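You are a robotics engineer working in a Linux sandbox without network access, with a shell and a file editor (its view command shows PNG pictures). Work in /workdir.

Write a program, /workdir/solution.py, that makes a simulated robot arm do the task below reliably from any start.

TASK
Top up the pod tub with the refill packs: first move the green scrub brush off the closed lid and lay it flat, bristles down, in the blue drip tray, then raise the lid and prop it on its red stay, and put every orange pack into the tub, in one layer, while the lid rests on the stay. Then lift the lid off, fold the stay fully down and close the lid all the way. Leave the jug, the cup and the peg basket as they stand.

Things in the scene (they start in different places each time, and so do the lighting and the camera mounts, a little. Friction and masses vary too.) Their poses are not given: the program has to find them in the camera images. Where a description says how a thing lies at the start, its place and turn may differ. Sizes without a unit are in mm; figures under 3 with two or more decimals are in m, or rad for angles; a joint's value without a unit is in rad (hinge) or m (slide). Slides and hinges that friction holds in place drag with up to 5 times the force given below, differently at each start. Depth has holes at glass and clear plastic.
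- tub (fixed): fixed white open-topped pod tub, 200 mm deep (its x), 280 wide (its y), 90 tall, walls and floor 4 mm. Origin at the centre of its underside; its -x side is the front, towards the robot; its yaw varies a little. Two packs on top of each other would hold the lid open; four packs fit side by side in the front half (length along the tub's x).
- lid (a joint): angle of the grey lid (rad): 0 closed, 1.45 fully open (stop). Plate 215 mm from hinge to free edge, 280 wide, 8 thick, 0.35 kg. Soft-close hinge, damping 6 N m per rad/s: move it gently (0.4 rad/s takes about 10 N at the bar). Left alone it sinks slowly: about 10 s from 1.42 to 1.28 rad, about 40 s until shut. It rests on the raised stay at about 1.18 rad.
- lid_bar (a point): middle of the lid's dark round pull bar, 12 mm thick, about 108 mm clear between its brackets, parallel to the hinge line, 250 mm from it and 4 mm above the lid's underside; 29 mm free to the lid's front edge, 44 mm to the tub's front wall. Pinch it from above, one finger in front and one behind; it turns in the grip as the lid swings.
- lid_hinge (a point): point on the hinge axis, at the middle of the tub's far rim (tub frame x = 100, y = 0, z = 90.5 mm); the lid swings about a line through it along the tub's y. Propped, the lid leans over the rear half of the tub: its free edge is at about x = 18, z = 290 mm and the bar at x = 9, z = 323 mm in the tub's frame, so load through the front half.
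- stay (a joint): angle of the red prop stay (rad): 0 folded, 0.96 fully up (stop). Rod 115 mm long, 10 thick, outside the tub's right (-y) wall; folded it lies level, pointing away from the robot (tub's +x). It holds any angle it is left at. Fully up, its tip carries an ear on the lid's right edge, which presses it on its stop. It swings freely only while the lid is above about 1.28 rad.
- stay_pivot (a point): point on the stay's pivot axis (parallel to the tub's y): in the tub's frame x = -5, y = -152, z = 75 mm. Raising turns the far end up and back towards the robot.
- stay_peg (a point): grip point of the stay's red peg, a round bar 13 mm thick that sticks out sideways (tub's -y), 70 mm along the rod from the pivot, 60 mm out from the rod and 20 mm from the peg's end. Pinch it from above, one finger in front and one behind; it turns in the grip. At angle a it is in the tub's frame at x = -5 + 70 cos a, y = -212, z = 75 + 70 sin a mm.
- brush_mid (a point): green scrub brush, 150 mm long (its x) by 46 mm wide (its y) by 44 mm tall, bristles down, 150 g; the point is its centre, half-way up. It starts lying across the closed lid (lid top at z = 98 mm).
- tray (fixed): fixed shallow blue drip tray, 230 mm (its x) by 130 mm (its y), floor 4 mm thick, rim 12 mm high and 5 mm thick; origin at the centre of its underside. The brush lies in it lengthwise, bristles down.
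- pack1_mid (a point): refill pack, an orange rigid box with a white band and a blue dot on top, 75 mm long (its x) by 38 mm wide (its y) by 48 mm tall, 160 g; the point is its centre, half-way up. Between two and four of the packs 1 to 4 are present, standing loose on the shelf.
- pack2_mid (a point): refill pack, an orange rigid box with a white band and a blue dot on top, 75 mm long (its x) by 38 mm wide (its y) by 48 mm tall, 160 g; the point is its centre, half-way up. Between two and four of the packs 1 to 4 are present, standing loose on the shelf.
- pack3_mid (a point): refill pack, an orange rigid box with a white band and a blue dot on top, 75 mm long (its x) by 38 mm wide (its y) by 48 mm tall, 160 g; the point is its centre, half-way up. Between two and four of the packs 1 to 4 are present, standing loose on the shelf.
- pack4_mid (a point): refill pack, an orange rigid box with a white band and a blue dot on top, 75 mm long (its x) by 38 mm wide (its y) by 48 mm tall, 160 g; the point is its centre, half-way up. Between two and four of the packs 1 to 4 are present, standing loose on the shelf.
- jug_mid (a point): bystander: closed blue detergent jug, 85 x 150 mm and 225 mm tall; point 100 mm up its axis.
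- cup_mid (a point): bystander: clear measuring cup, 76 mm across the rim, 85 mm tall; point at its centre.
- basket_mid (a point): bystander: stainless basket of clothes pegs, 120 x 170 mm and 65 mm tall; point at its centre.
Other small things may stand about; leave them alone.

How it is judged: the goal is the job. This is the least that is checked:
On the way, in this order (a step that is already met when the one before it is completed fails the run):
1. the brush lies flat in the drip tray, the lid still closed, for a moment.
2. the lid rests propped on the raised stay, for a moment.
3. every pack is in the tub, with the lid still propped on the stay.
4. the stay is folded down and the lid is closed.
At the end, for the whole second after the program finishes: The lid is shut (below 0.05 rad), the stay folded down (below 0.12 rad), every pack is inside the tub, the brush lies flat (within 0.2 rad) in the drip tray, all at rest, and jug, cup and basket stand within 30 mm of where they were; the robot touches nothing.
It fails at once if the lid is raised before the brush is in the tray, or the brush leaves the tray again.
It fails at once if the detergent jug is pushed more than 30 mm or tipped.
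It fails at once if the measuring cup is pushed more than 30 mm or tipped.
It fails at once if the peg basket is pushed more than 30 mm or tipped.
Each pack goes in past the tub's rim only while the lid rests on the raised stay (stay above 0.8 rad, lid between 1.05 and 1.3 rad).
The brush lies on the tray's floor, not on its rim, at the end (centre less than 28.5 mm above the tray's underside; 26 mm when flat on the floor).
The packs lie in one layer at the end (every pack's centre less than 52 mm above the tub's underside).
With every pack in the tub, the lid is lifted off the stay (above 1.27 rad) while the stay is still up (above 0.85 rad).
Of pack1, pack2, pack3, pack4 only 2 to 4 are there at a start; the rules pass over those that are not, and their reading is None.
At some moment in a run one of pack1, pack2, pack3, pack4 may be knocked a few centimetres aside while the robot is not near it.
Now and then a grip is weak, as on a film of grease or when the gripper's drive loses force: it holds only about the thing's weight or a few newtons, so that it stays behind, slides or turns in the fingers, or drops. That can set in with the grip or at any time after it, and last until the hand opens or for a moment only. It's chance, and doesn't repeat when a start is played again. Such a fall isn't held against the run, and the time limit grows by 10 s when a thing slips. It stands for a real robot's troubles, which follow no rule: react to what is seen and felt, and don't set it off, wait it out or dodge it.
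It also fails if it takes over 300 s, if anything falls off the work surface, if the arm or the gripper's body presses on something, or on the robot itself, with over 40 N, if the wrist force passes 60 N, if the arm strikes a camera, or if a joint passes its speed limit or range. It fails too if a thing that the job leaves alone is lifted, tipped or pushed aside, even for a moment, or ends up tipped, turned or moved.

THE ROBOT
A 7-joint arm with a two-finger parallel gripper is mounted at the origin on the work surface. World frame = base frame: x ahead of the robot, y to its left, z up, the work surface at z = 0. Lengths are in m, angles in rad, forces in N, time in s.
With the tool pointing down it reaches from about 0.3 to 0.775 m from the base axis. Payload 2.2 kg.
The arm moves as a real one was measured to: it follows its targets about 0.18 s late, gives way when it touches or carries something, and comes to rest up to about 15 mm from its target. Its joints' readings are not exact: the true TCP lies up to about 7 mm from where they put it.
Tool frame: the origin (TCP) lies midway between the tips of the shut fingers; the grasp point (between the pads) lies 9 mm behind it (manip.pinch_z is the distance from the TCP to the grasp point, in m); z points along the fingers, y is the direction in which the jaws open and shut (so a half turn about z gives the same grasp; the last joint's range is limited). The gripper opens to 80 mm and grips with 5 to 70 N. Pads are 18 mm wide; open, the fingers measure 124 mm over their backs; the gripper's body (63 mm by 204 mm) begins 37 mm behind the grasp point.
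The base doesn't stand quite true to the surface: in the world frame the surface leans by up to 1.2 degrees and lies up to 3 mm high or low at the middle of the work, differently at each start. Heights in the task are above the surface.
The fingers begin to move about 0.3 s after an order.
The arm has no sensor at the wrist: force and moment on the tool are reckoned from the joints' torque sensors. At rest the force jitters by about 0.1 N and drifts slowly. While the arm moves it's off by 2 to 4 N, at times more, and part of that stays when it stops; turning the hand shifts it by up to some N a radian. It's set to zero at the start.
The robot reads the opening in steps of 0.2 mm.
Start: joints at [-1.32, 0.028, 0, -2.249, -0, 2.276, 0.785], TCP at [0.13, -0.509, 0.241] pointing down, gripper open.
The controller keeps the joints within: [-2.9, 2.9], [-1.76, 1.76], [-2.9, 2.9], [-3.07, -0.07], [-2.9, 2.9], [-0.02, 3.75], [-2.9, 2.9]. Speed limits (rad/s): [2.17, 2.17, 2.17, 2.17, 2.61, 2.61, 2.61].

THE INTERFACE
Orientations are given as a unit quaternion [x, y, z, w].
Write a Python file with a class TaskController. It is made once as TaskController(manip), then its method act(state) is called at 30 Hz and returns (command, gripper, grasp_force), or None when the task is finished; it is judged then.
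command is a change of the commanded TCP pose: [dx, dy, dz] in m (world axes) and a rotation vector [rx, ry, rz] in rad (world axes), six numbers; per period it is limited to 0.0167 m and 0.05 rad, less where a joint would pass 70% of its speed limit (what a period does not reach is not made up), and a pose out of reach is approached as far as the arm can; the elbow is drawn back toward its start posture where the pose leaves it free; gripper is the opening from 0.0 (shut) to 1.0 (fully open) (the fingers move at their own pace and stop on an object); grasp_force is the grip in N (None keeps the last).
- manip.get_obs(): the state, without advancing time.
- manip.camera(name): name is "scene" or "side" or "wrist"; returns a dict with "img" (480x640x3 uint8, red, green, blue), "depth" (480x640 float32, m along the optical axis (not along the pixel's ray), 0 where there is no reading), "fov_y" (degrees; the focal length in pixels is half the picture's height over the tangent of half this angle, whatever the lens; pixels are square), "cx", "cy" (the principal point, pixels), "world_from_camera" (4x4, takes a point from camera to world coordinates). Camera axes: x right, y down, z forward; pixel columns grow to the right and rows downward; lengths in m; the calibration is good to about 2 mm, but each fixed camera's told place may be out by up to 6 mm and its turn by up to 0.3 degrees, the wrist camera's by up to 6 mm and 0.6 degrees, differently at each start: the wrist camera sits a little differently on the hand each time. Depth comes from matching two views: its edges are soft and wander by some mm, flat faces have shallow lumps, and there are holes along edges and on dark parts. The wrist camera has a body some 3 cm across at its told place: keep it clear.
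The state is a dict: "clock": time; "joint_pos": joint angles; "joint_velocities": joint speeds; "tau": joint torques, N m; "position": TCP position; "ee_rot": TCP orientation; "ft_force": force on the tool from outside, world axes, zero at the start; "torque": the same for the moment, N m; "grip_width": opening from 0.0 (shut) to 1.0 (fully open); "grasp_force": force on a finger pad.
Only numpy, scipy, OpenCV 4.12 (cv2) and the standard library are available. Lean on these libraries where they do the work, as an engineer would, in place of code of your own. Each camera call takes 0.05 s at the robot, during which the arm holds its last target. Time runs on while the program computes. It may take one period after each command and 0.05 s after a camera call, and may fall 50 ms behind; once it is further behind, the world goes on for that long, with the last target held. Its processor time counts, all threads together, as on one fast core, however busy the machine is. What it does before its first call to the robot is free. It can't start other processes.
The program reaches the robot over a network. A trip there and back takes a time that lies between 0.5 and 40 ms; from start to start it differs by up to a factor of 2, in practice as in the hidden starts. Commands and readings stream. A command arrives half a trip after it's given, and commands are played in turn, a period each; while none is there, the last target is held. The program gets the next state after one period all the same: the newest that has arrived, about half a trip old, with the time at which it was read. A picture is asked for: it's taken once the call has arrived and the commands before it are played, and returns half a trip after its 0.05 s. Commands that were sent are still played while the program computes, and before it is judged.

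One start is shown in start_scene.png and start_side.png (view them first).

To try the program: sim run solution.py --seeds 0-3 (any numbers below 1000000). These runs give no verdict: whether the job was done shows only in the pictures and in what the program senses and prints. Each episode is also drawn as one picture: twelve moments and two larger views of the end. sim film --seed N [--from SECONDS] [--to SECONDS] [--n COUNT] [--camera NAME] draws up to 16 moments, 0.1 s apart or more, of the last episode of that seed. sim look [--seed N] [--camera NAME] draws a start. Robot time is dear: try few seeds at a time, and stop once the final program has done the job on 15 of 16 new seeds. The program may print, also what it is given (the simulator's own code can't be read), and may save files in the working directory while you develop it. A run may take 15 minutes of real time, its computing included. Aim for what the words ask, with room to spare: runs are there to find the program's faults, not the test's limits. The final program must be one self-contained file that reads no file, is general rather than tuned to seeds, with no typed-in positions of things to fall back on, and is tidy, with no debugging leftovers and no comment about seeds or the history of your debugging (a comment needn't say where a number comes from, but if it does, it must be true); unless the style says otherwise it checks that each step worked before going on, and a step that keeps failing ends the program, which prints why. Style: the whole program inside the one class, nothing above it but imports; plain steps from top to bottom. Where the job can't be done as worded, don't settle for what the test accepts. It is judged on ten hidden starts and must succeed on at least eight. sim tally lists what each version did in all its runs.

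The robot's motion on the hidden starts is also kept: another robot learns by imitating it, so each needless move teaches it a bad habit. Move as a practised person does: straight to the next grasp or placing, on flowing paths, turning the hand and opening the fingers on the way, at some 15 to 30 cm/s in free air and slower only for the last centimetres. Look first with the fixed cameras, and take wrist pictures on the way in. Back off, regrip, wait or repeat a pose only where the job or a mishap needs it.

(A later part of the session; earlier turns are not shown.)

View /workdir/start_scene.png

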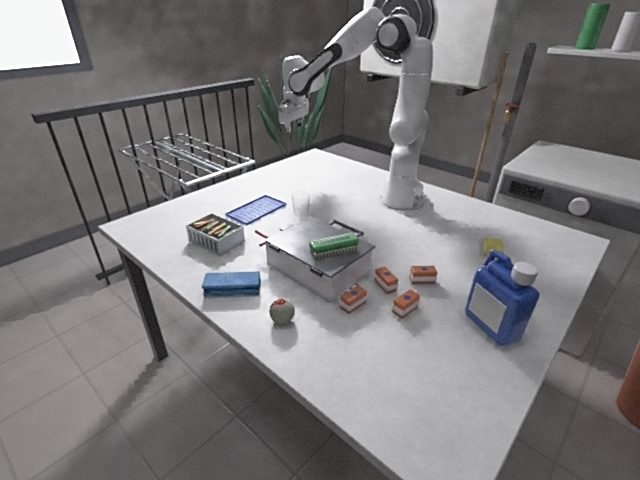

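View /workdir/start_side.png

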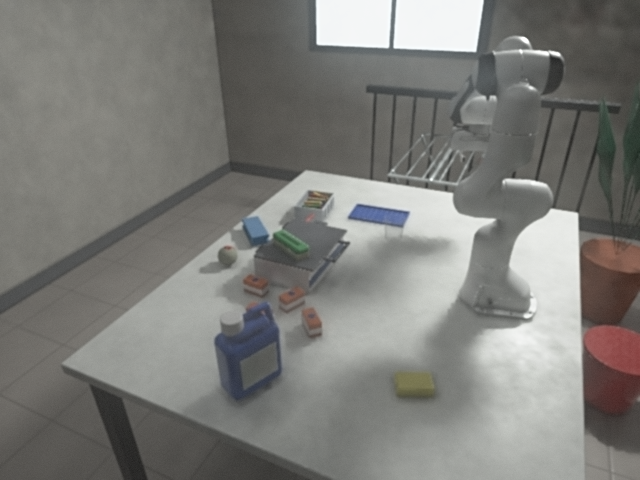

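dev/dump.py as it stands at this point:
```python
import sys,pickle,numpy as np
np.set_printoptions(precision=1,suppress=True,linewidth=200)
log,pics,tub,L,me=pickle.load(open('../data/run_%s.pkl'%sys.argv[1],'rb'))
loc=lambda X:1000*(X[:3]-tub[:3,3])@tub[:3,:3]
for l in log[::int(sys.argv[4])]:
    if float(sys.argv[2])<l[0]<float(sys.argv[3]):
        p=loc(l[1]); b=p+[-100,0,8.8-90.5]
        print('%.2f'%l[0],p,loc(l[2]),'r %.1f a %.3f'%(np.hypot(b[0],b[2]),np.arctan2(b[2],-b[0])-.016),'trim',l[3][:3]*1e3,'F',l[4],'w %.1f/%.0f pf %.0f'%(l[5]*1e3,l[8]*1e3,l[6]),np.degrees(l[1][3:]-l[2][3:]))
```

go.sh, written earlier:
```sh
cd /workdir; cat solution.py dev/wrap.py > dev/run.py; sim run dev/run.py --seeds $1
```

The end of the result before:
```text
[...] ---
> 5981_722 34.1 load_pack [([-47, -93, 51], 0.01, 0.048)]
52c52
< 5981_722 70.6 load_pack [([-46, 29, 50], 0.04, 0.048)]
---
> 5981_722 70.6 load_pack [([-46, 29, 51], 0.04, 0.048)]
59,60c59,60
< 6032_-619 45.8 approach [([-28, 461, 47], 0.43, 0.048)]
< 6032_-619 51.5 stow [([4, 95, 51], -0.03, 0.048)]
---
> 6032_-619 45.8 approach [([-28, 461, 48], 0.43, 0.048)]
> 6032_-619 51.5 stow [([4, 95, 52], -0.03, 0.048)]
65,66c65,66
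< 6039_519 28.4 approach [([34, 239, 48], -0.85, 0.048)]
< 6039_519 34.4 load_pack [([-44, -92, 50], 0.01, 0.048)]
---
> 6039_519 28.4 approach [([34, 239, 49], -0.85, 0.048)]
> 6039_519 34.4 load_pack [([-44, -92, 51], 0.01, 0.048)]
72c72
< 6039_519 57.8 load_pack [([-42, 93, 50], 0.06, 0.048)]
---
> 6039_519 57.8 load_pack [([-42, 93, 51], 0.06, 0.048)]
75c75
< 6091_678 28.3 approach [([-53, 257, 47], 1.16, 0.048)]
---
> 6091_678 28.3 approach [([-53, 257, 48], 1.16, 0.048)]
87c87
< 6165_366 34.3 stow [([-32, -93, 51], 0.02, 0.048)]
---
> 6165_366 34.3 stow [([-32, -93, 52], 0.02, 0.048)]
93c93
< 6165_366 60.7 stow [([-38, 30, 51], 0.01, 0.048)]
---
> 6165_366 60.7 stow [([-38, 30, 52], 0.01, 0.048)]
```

```bash
cd /workdir/dev; OMP_NUM_THREADS=1 python3 t5.py $(seq 0 59) > t5.out; grep -E 'FAIL|ENDW' t5.out; grep -oE 'room -?[0-9.]+' t5.out | sort -k2 -n | head -5 | xargs; grep -oE 'gap -?[0-9]+' t5.out | sort | uniq -c; grep -oE 'c-?[0-9]+/-?[0-9]+/-?[0-9]+' t5.out | awk -F/ '$2<7'; cd ..; awk 'length>120{print FNR": "length}' solution.py; sim run solution.py --seeds 206,208-210
```

```text
   pack [-162.  539.   30.] [ 1.62 -0.55  0.  ] room 12.2 221ms ENDWISE   >  c10/10/65 L0.42/0.42 T1.6 27ms
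   pack [-65. 421.  30.] [ 1.57 -0.55  0.  ] room 18.6 223ms ENDWISE   >  c10/10/74 L0.30/0.28 T1.3 40ms
   pack [-161.  585.   25.] [3.96 0.   0.  ] room 11.4 213ms ENDWISE   >  c14/14/30 L0.51/0.51 T2.0 24ms
room 3.0 room 3.0 room 3.1 room 3.1 room 3.1
     15 gap -0
    172 gap 0
      4 gap 5
seed 206: ran (81.3 s, 0.09 s of it while the program computed)
  peaks (forces smoothed over 0.04 s; joint_speed as a share of its limit): {'wrist_N': 19.08, 'joint_speed': 0.7}
  printed:
    Done at 79.8 s: brush in the tray, 4 packs in the tub, stay folded, lid shut.
seed 208: ran (82.73 s, 0.41 s of it while the program computed)
  peaks (forces smoothed over 0.04 s; joint_speed as a share of its limit): {'wrist_N': 16.52, 'joint_speed': 0.69}
  printed:
    Done at 81.2 s: brush in the tray, 4 packs in the tub, stay folded, lid shut.
seed 209: ran (80.6 s, 0.25 s of it while the program computed)
  peaks (forces smoothed over 0.04 s; joint_speed as a share of its limit): {'wrist_N': 17.78, 'joint_speed': 0.67}
  printed:
    Done at 79.1 s: brush in the tray, 4 packs in the tub, stay folded, lid shut.
seed 210: ran (73.56 s, 0.23 s of it while the program computed)
  peaks (forces smoothed over 0.04 s; joint_speed as a share of its limit): {'wrist_N': 15.82, 'joint_speed': 0.68}
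  printed:
    Done at 72.1 s: brush in the tray, 3 packs in the tub, stay folded, lid shut.
seed 206 drawn, picture: /workdir/pics/film_90_206.png
seed 208 drawn, picture: /workdir/pics/film_90_208.png
seed 209 drawn, picture: /workdir/pics/film_90_209.png
seed 210 drawn, picture: /workdir/pics/film_90_210.png
4 run
```

```bash
cd /workdir; sim run solution.py --seeds 211-214; cat > dev/ends.py <<'E'
import sys,glob,cv2,numpy as np,os
o=[]
for s in sys.argv[1:]:
    im=cv2.imread(max(glob.glob('/workdir/pics/film_*_%s.png'%s),key=os.path.getmtime))
    a=cv2.resize(im[0:225,0:300][70:190,20:280],(520,240)); b=cv2.resize(im[450:675,900:1200][70:190,20:280],(520,240)); c=im[810:1050,680:1120]
    r=np.hstack([a,b,c]); cv2.putText(r,s,(5,20),0,.7,(0,255,255),2); o.append(r)
cv2.imwrite('/workdir/dev/w.png',np.vstack(o))
E
python3 dev/ends.py 208 209 210 211 212 213 214
```

View /workdir/dev/w.png

```text
seed 211: ran (55.95 s, 0.07 s of it while the program computed)
  peaks (forces smoothed over 0.04 s; joint_speed as a share of its limit): {'wrist_N': 18.07, 'joint_speed': 0.54}
  printed:
    39.5 s: a pack has moved in the tub; trying another place.
    50.2 s: a pack has moved in the tub; trying another place.
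    Stopped at 54.4 s: a pack is out of sight.
seed 212: ran (84.4 s, 0.17 s of it while the program computed)
  peaks (forces smoothed over 0.04 s; joint_speed as a share of its limit): {'wrist_N': 17.56, 'joint_speed': 0.66}
  printed:
    Done at 82.9 s: brush in the tray, 4 packs in the tub, stay folded, lid shut.
seed 213: ran (26.51 s, 0.15 s of it while the program computed)
  peaks (forces smoothed over 0.04 s; joint_speed as a share of its limit): {'wrist_N': 46.31, 'joint_speed': 0.56}
  printed:
    Stopped at 25.2 s: the hand is pressing on something.
seed 214: ran (66.26 s, 0.17 s of it while the program computed)
  peaks (forces smoothed over 0.04 s; joint_speed as a share of its limit): {'wrist_N': 19.35, 'joint_speed': 0.65}
  printed:
    Done at 64.8 s: brush in the tray, 2 packs in the tub, stay folded, lid shut.
seed 211 drawn, picture: /workdir/pics/film_94_211.png
seed 212 drawn, picture: /workdir/pics/film_94_212.png
seed 213 drawn, picture: /workdir/pics/film_94_213.png
seed 214 drawn, picture: /workdir/pics/film_94_214.png
4 run
```

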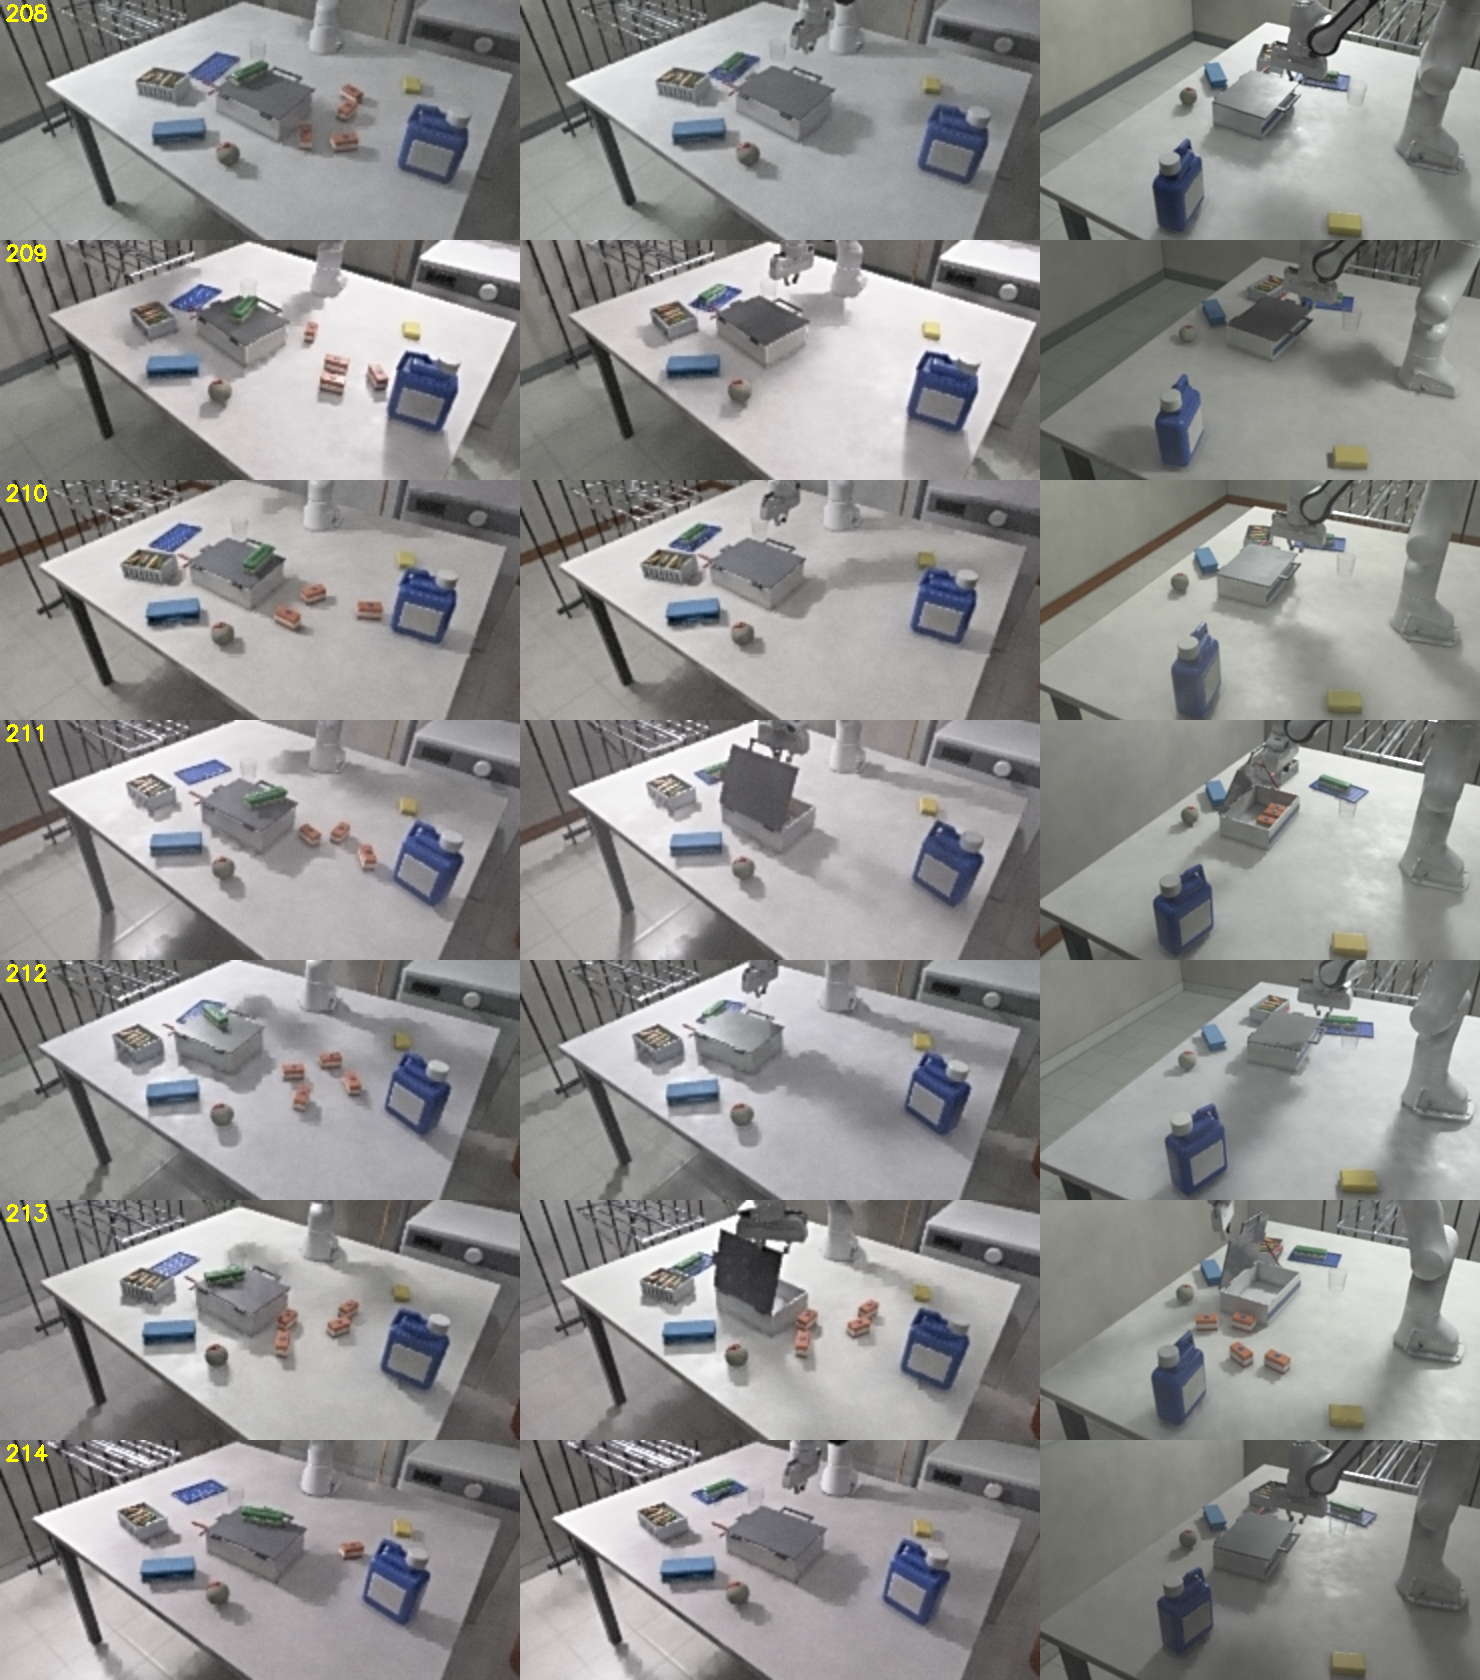

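```bash
cd /workdir; sim film --seed 211 --from 32 --to 55 --n 16 --camera wrist; sim film --seed 213 --from 21 --to 26 --n 16 --camera side; sh dev/go.sh 211,213
```

```text
picture: /workdir/pics/part_8_211.png
picture: /workdir/pics/part_9_213.png
seed 211: ran (57.33 s, 0.22 s of it while the program computed)
  peaks (forces smoothed over 0.04 s; joint_speed as a share of its limit): {'wrist_N': 18.1, 'joint_speed': 0.54}
  printed:
    3.6 tub moved [12.4 -4.8  5.1] -0.017
    5.2 take True [-48.7  59.2 121.8] [-0.37  0.    0.  ] err [ 1.7 -0.6 -1.5] [ 0.002 -0.007 -0.01 ] w 45.6
    8.7 set True [-165.  -416.2   26.5] [-0.16  0.    0.  ] err [ 1.7 -2.1  0.4] dF [-2.  -1.7  2.1]
    11.5 tub moved [-4.2  0.1 -0.1] 0.010
    13.0 take True [-150.    -0.    81.5] [-1.55  0.    0.  ] err [-0.5  0.5  0.6] [-0.001 -0.     0.006] w 11.2
    16.9 swing True 0.000>1.40 [ 56.4  -3.2 333.1] trim [-6.  0.  0.] Fmax 17.4 end [-7.4  0.6  6.7]
    17.3   lid 1.400
    19.4   peg [  64.4 -212.    79.1] 0.059
    20.9 take True [  66.5 -212.    68.6] [-1.55  0.    0.2 ] err [-0.  -0.4 -0.7] [-0.003  0.009 -0.001] w 12.4
    22.7 swing True 0.059>0.96 [  34.9 -212.6  128. ] trim [-6.  3.  1.] Fmax 29.9 end [ 17.1  -3.9 -12.5]
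    23.6   peg [  34.  -212.   132.9] 0.960
    23.6   lid 1.341
    26.7   packs [([-59.6, 232.7, 47.3], 1.29, 0.048)] near [-59.7 232.2  48. ]
    28.2 take True [-59.6 232.7  33.3] [1.31 0.12 0.  ] err [ 1.3 -0.4  0.8] [ 0.008  0.007 -0.012] w 37.6
    28.2   lid 1.341
    28.2   lid 1.262
    28.8   lid 1.252
    29.4   lid 1.243
    30.0   lid 1.233
    33.9 set True [-34.6 -62.8  41.7] [3.17 0.12 0.21] err [3.6 0.4 0.8] dF [-3.3 -0.3 -0.4]
    34.5   packs [([-32.8, -66.0, 51.5], -0.02, 0.048)] near [-34.6 -62.8  41.7]
    36.6   packs [([-142.4, 309.7, 48.0], -0.02, 0.048)] near [-138.6  307.9   45.1]
    38.1 take True [-142.4  309.7   34. ] [3.14 0.12 0.  ] err [ 1.4  0.6 -0.3] [-0.001  0.004  0.002] w 37.6
    38.1   lid 1.179
    40.2   packs [([-41.6, -31.7, 50.9], -0.02, 0.048)] near [-65.5 -25.1  50.7]
    40.2 s: a pack has moved in the tub; trying another place.
    42.9 set True [-41.5 -74.   55.3] [3.17 0.12 0.  ] err [ 4.5 -0.5  2.1] dF [ 1.5  1.6 -1.5]
    43.5   packs [([-58.0, -51.9, 50.8], -1.49, 0.048)] near [-41.5 -74.   55.3]
    46.8   packs [([-84.9, 434.4, 49.2], 0.68, 0.048)] near [-76.8 431.1  45.2]
    48.4 take True [-84.9 434.4  35.2] [3.85 0.26 0.  ] err [ 1.4  1.4 -0.3] [-0.002  0.004  0.003] w 37.6
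    48.4   lid 1.183
    50.8   packs [([-56.7, -50.9, 51.1], -1.47, 0.048)] near [-64.9 -29.7  50.7]
    50.8 s: a pack has moved in the tub; trying another place.
    51.9   packs [([-55.9, -50.6, 51.0], -1.47, 0.048)] near [-15.3 -68.7  51.8]
    54.2 set True [-27.9  12.   47.3] [3.17 0.12 0.  ] err [2.5 0.1 6. ] dF [-2.9  4.   7.7]
    54.8   packs [([-31.5, 12.4, 51.8], 0.07, 0.048)] near [-27.9  12.   47.3]
    Stopped at 55.6 s: a pack is out of sight.
    file 5918_330
seed 213: ran (26.46 s, 0.1 s of it while the program computed)
  peaks (forces smoothed over 0.04 s; joint_speed as a share of its limit): {'wrist_N': 50.16, 'joint_speed': 0.56}
  printed:
    3.3 tub moved [18.3 -8.2 -0.1] 0.000
    4.9 take True [  0.  -62.6 123.3] [-0.52  0.    0.  ] err [ 1.5 -0.7  0.2] [-0.008 -0.007 -0.012] w 45.6
    8.0 set True [ -26.  -448.    28.3] [0.16 0.   0.  ] err [ 2.5 -0.8  4.6] dF [-0.5  1.7  0.7]
    11.0 tub moved [-6.3  0.   2. ] 0.012
    12.5 take True [-150.    -0.    81.5] [-1.6  0.   0. ] err [-0.8  0.3  0.7] [-0.003  0.001  0.005] w 11.2
    16.4 swing True 0.000>1.40 [ 55.7  -3.6 332.5] trim [-4. -0. -0.] Fmax 18.4 end [-9.6 -2.7  3.4]
    16.8   lid 1.375
    18.8   peg [  64.4 -212.    74.5] 0.000
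    20.4 take True [  66.6 -212.    64. ] [-1.6  0.   0.2] err [-0.2  0.1  0.7] [-0.003  0.009 -0.001] w 12.4
    22.2 swing True 0.000>0.96 [  34.7 -212.4  127.8] trim [-6.  3.  1.] Fmax 27.5 end [ 18.6  -1.8 -10.9]
    23.1   peg [  33.7 -212.   131.5] 0.960
    23.1   lid 1.312
    Stopped at 25.1 s: the hand is pressing on something.
    file 5782_192
seed 211 drawn, picture: /workdir/pics/film_96_211.png
seed 213 drawn, picture: /workdir/pics/film_96_213.png
2 run
```

```bash
cd /workdir/dev; python3 dump.py 5782_192 22.8 25.2 3 | cut -c1-75,100-170; python3 pl.py 5918_330
```

View /workdir/dev/w.png

View /workdir/pics/part_9_213.png

```text
22.82 [  35.4 -212.4  127.8] [  23.2 -213.1  177.1] r 79.4 a 0.604 trim [-5.7 -1.4] w 35.2/36 pf 0 [0.1 0.2 0.2]
22.93 [  35.  -212.4  128.9] [  19.4 -213.4  193.5] r 80.3 a 0.612 trim [-4.  -1.9] w 36.1/36 pf 0 [0.1 0.2 0.1]
23.02 [  34.7 -213.   135.7] [  15.6 -213.6  209.9] r 84.7 a 0.675 trim [-3.9 -2.4] w 36.4/36 pf 0 [0.1 0.3 0.1]
23.20 [  33.8 -214.8  164.7] [  14.3 -213.7  215.4] r 106.2 a 0.882 trim [-0.6 -2.8] w 36.4/60 pf 0 [0.1 0.4 0.2]
23.30 [  32.1 -215.4  183. ] [  14.3 -213.7  215.4] r 121.9 a 0.964 trim [ 1.5  0.7] w 36.4/60 pf 0 [0.2 0.5 0.4]
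23.40 [  28.6 -215.1  196.9] [  14.3 -213.7  215.4] r 135.6 a 1.000 trim [ 0.6 -1.2] w 36.4/60 pf 0 [0.2 0.5 0.4]
23.50 [  24.1 -214.6  208. ] [  14.5 -212.3  224. ] r 147.3 a 1.014 trim [ 1.3  0.2] w 36.6/60 pf 0 [-2.3  0.4  0.6]
23.60 [  20.3 -214.   214.4] [  15.5 -206.1  248.9] r 154.8 a 1.014 trim [6 -0.2] w 43.2/60 pf 0 [-9.8  0.   1.4]
23.70 [  17.8 -213.5  216. ] [  17.6 -192.5  270.7] r 157.4 a 1.005 trim [6 -0.6] w 52.9/60 pf 0 [-17.3  -0.4   2.1]
23.80 [  16.6 -212.9  217.6] [  20.6 -173.6  288.2] r 159.5 a 1.005 trim [7  0.3] w 58.9/60 pf 0 [-24.1  -0.9   2.8]
23.90 [  13.6 -209.5  223.9] [  24.  -151.7  301.6] r 166.4 a 1.009 trim [ 0.3 -2.7] w 59.9/60 pf 0 [-28.5  -1.4   2.9]
24.00 [  11.6 -202.1  239.5] [  27.8 -127.8  311.2] r 180.9 a 1.044 trim [ 1.5 -2.2] w 59.9/60 pf 0 [-30.6  -1.8   2.8]
24.10 [  11.9 -190.   262. ] [  31.7 -103.1  318. ] r 200.7 a 1.100 trim [ 0.2 -0.5] w 59.9/60 pf 0 [-31.7  -2.1   2.8]
24.20 [  13.9 -172.9  285. ] [ 35.6 -77.9 322.7] r 220.8 a 1.154 trim [ 2.2 -1.5] w 59.9/60 pf 0 [-32.3  -2.2   2.9]
24.30 [  17.  -151.7  303.2] [ 39.7 -52.4 325.7] r 236.5 a 1.196 trim [0.7 .6] w 59.9/60 pf 0 [-32.4  -2.1   3.2]
24.40 [  20.6 -127.4  314.9] [ 43.7 -26.7 326.2] r 246.3 a 1.227 trim [-0.7  0.8] w 59.9/60 pf 0 [-32.4  -1.9   3.5]
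24.50 [  23.6 -102.   321.2] [ 47.7  -1.1 325.4] r 251.4 a 1.246 trim [-2.4  0.6] w 59.9/60 pf 0 [-32.2  -1.7   3.7]
24.60 [ 28.1 -79.1 323.2] [ 51.7  24.5 323.4] r 252.0 a 1.265 trim [-4.  10.6] w 59.9/60 pf 0 [-32.1  -1.9   3.6]
24.70 [ 33.4 -55.5 322.7] [ 55.7  49.9 319.1] r 250.0 a 1.285 trim [-5.  11.4] w 59.9/60 pf 0 [-32.   -1.8   3.5]
24.80 [ 39.3 -32.  321.6] [ 59.7  75.  313.8] r 247.5 a 1.307 trim [-5.6 11 16.1] w 60.1/60 pf 25 [-31.9  -1.7   3.2]
24.90 [ 41.9 -32.7 322.4] [ 63.6  99.8 307.1] r 247.6 a 1.318 trim [-7.1  3  2.6] w 60.1/60 pf 23 [-33.4  -1.7   1.3]
25.00 [ 48.  -32.  323.8] [ 67.4 123.9 298.1] r 247.6 a 1.343 trim [ -8.1 -.1   6.5] w 60.4/60 pf 37 [-35.6  -1.6   0.8]
25.10 [ 55.6 -30.5 325.1] [ 71.1 147.4 287.9] r 247.4 a 1.374 trim [ -8.  -.7  10. ] w 60.4/60 pf 32 [-33.9  -1.3  -0.3]
[1.22393041e-04 2.56399149e-03 6.76320308e-05]
q range [-1.32 -0.32 -0.18 -2.65 -0.37  1.82 -2.56] [ 0.66  0.73  0.47 -1.52  0.21  2.87  2.42]
```

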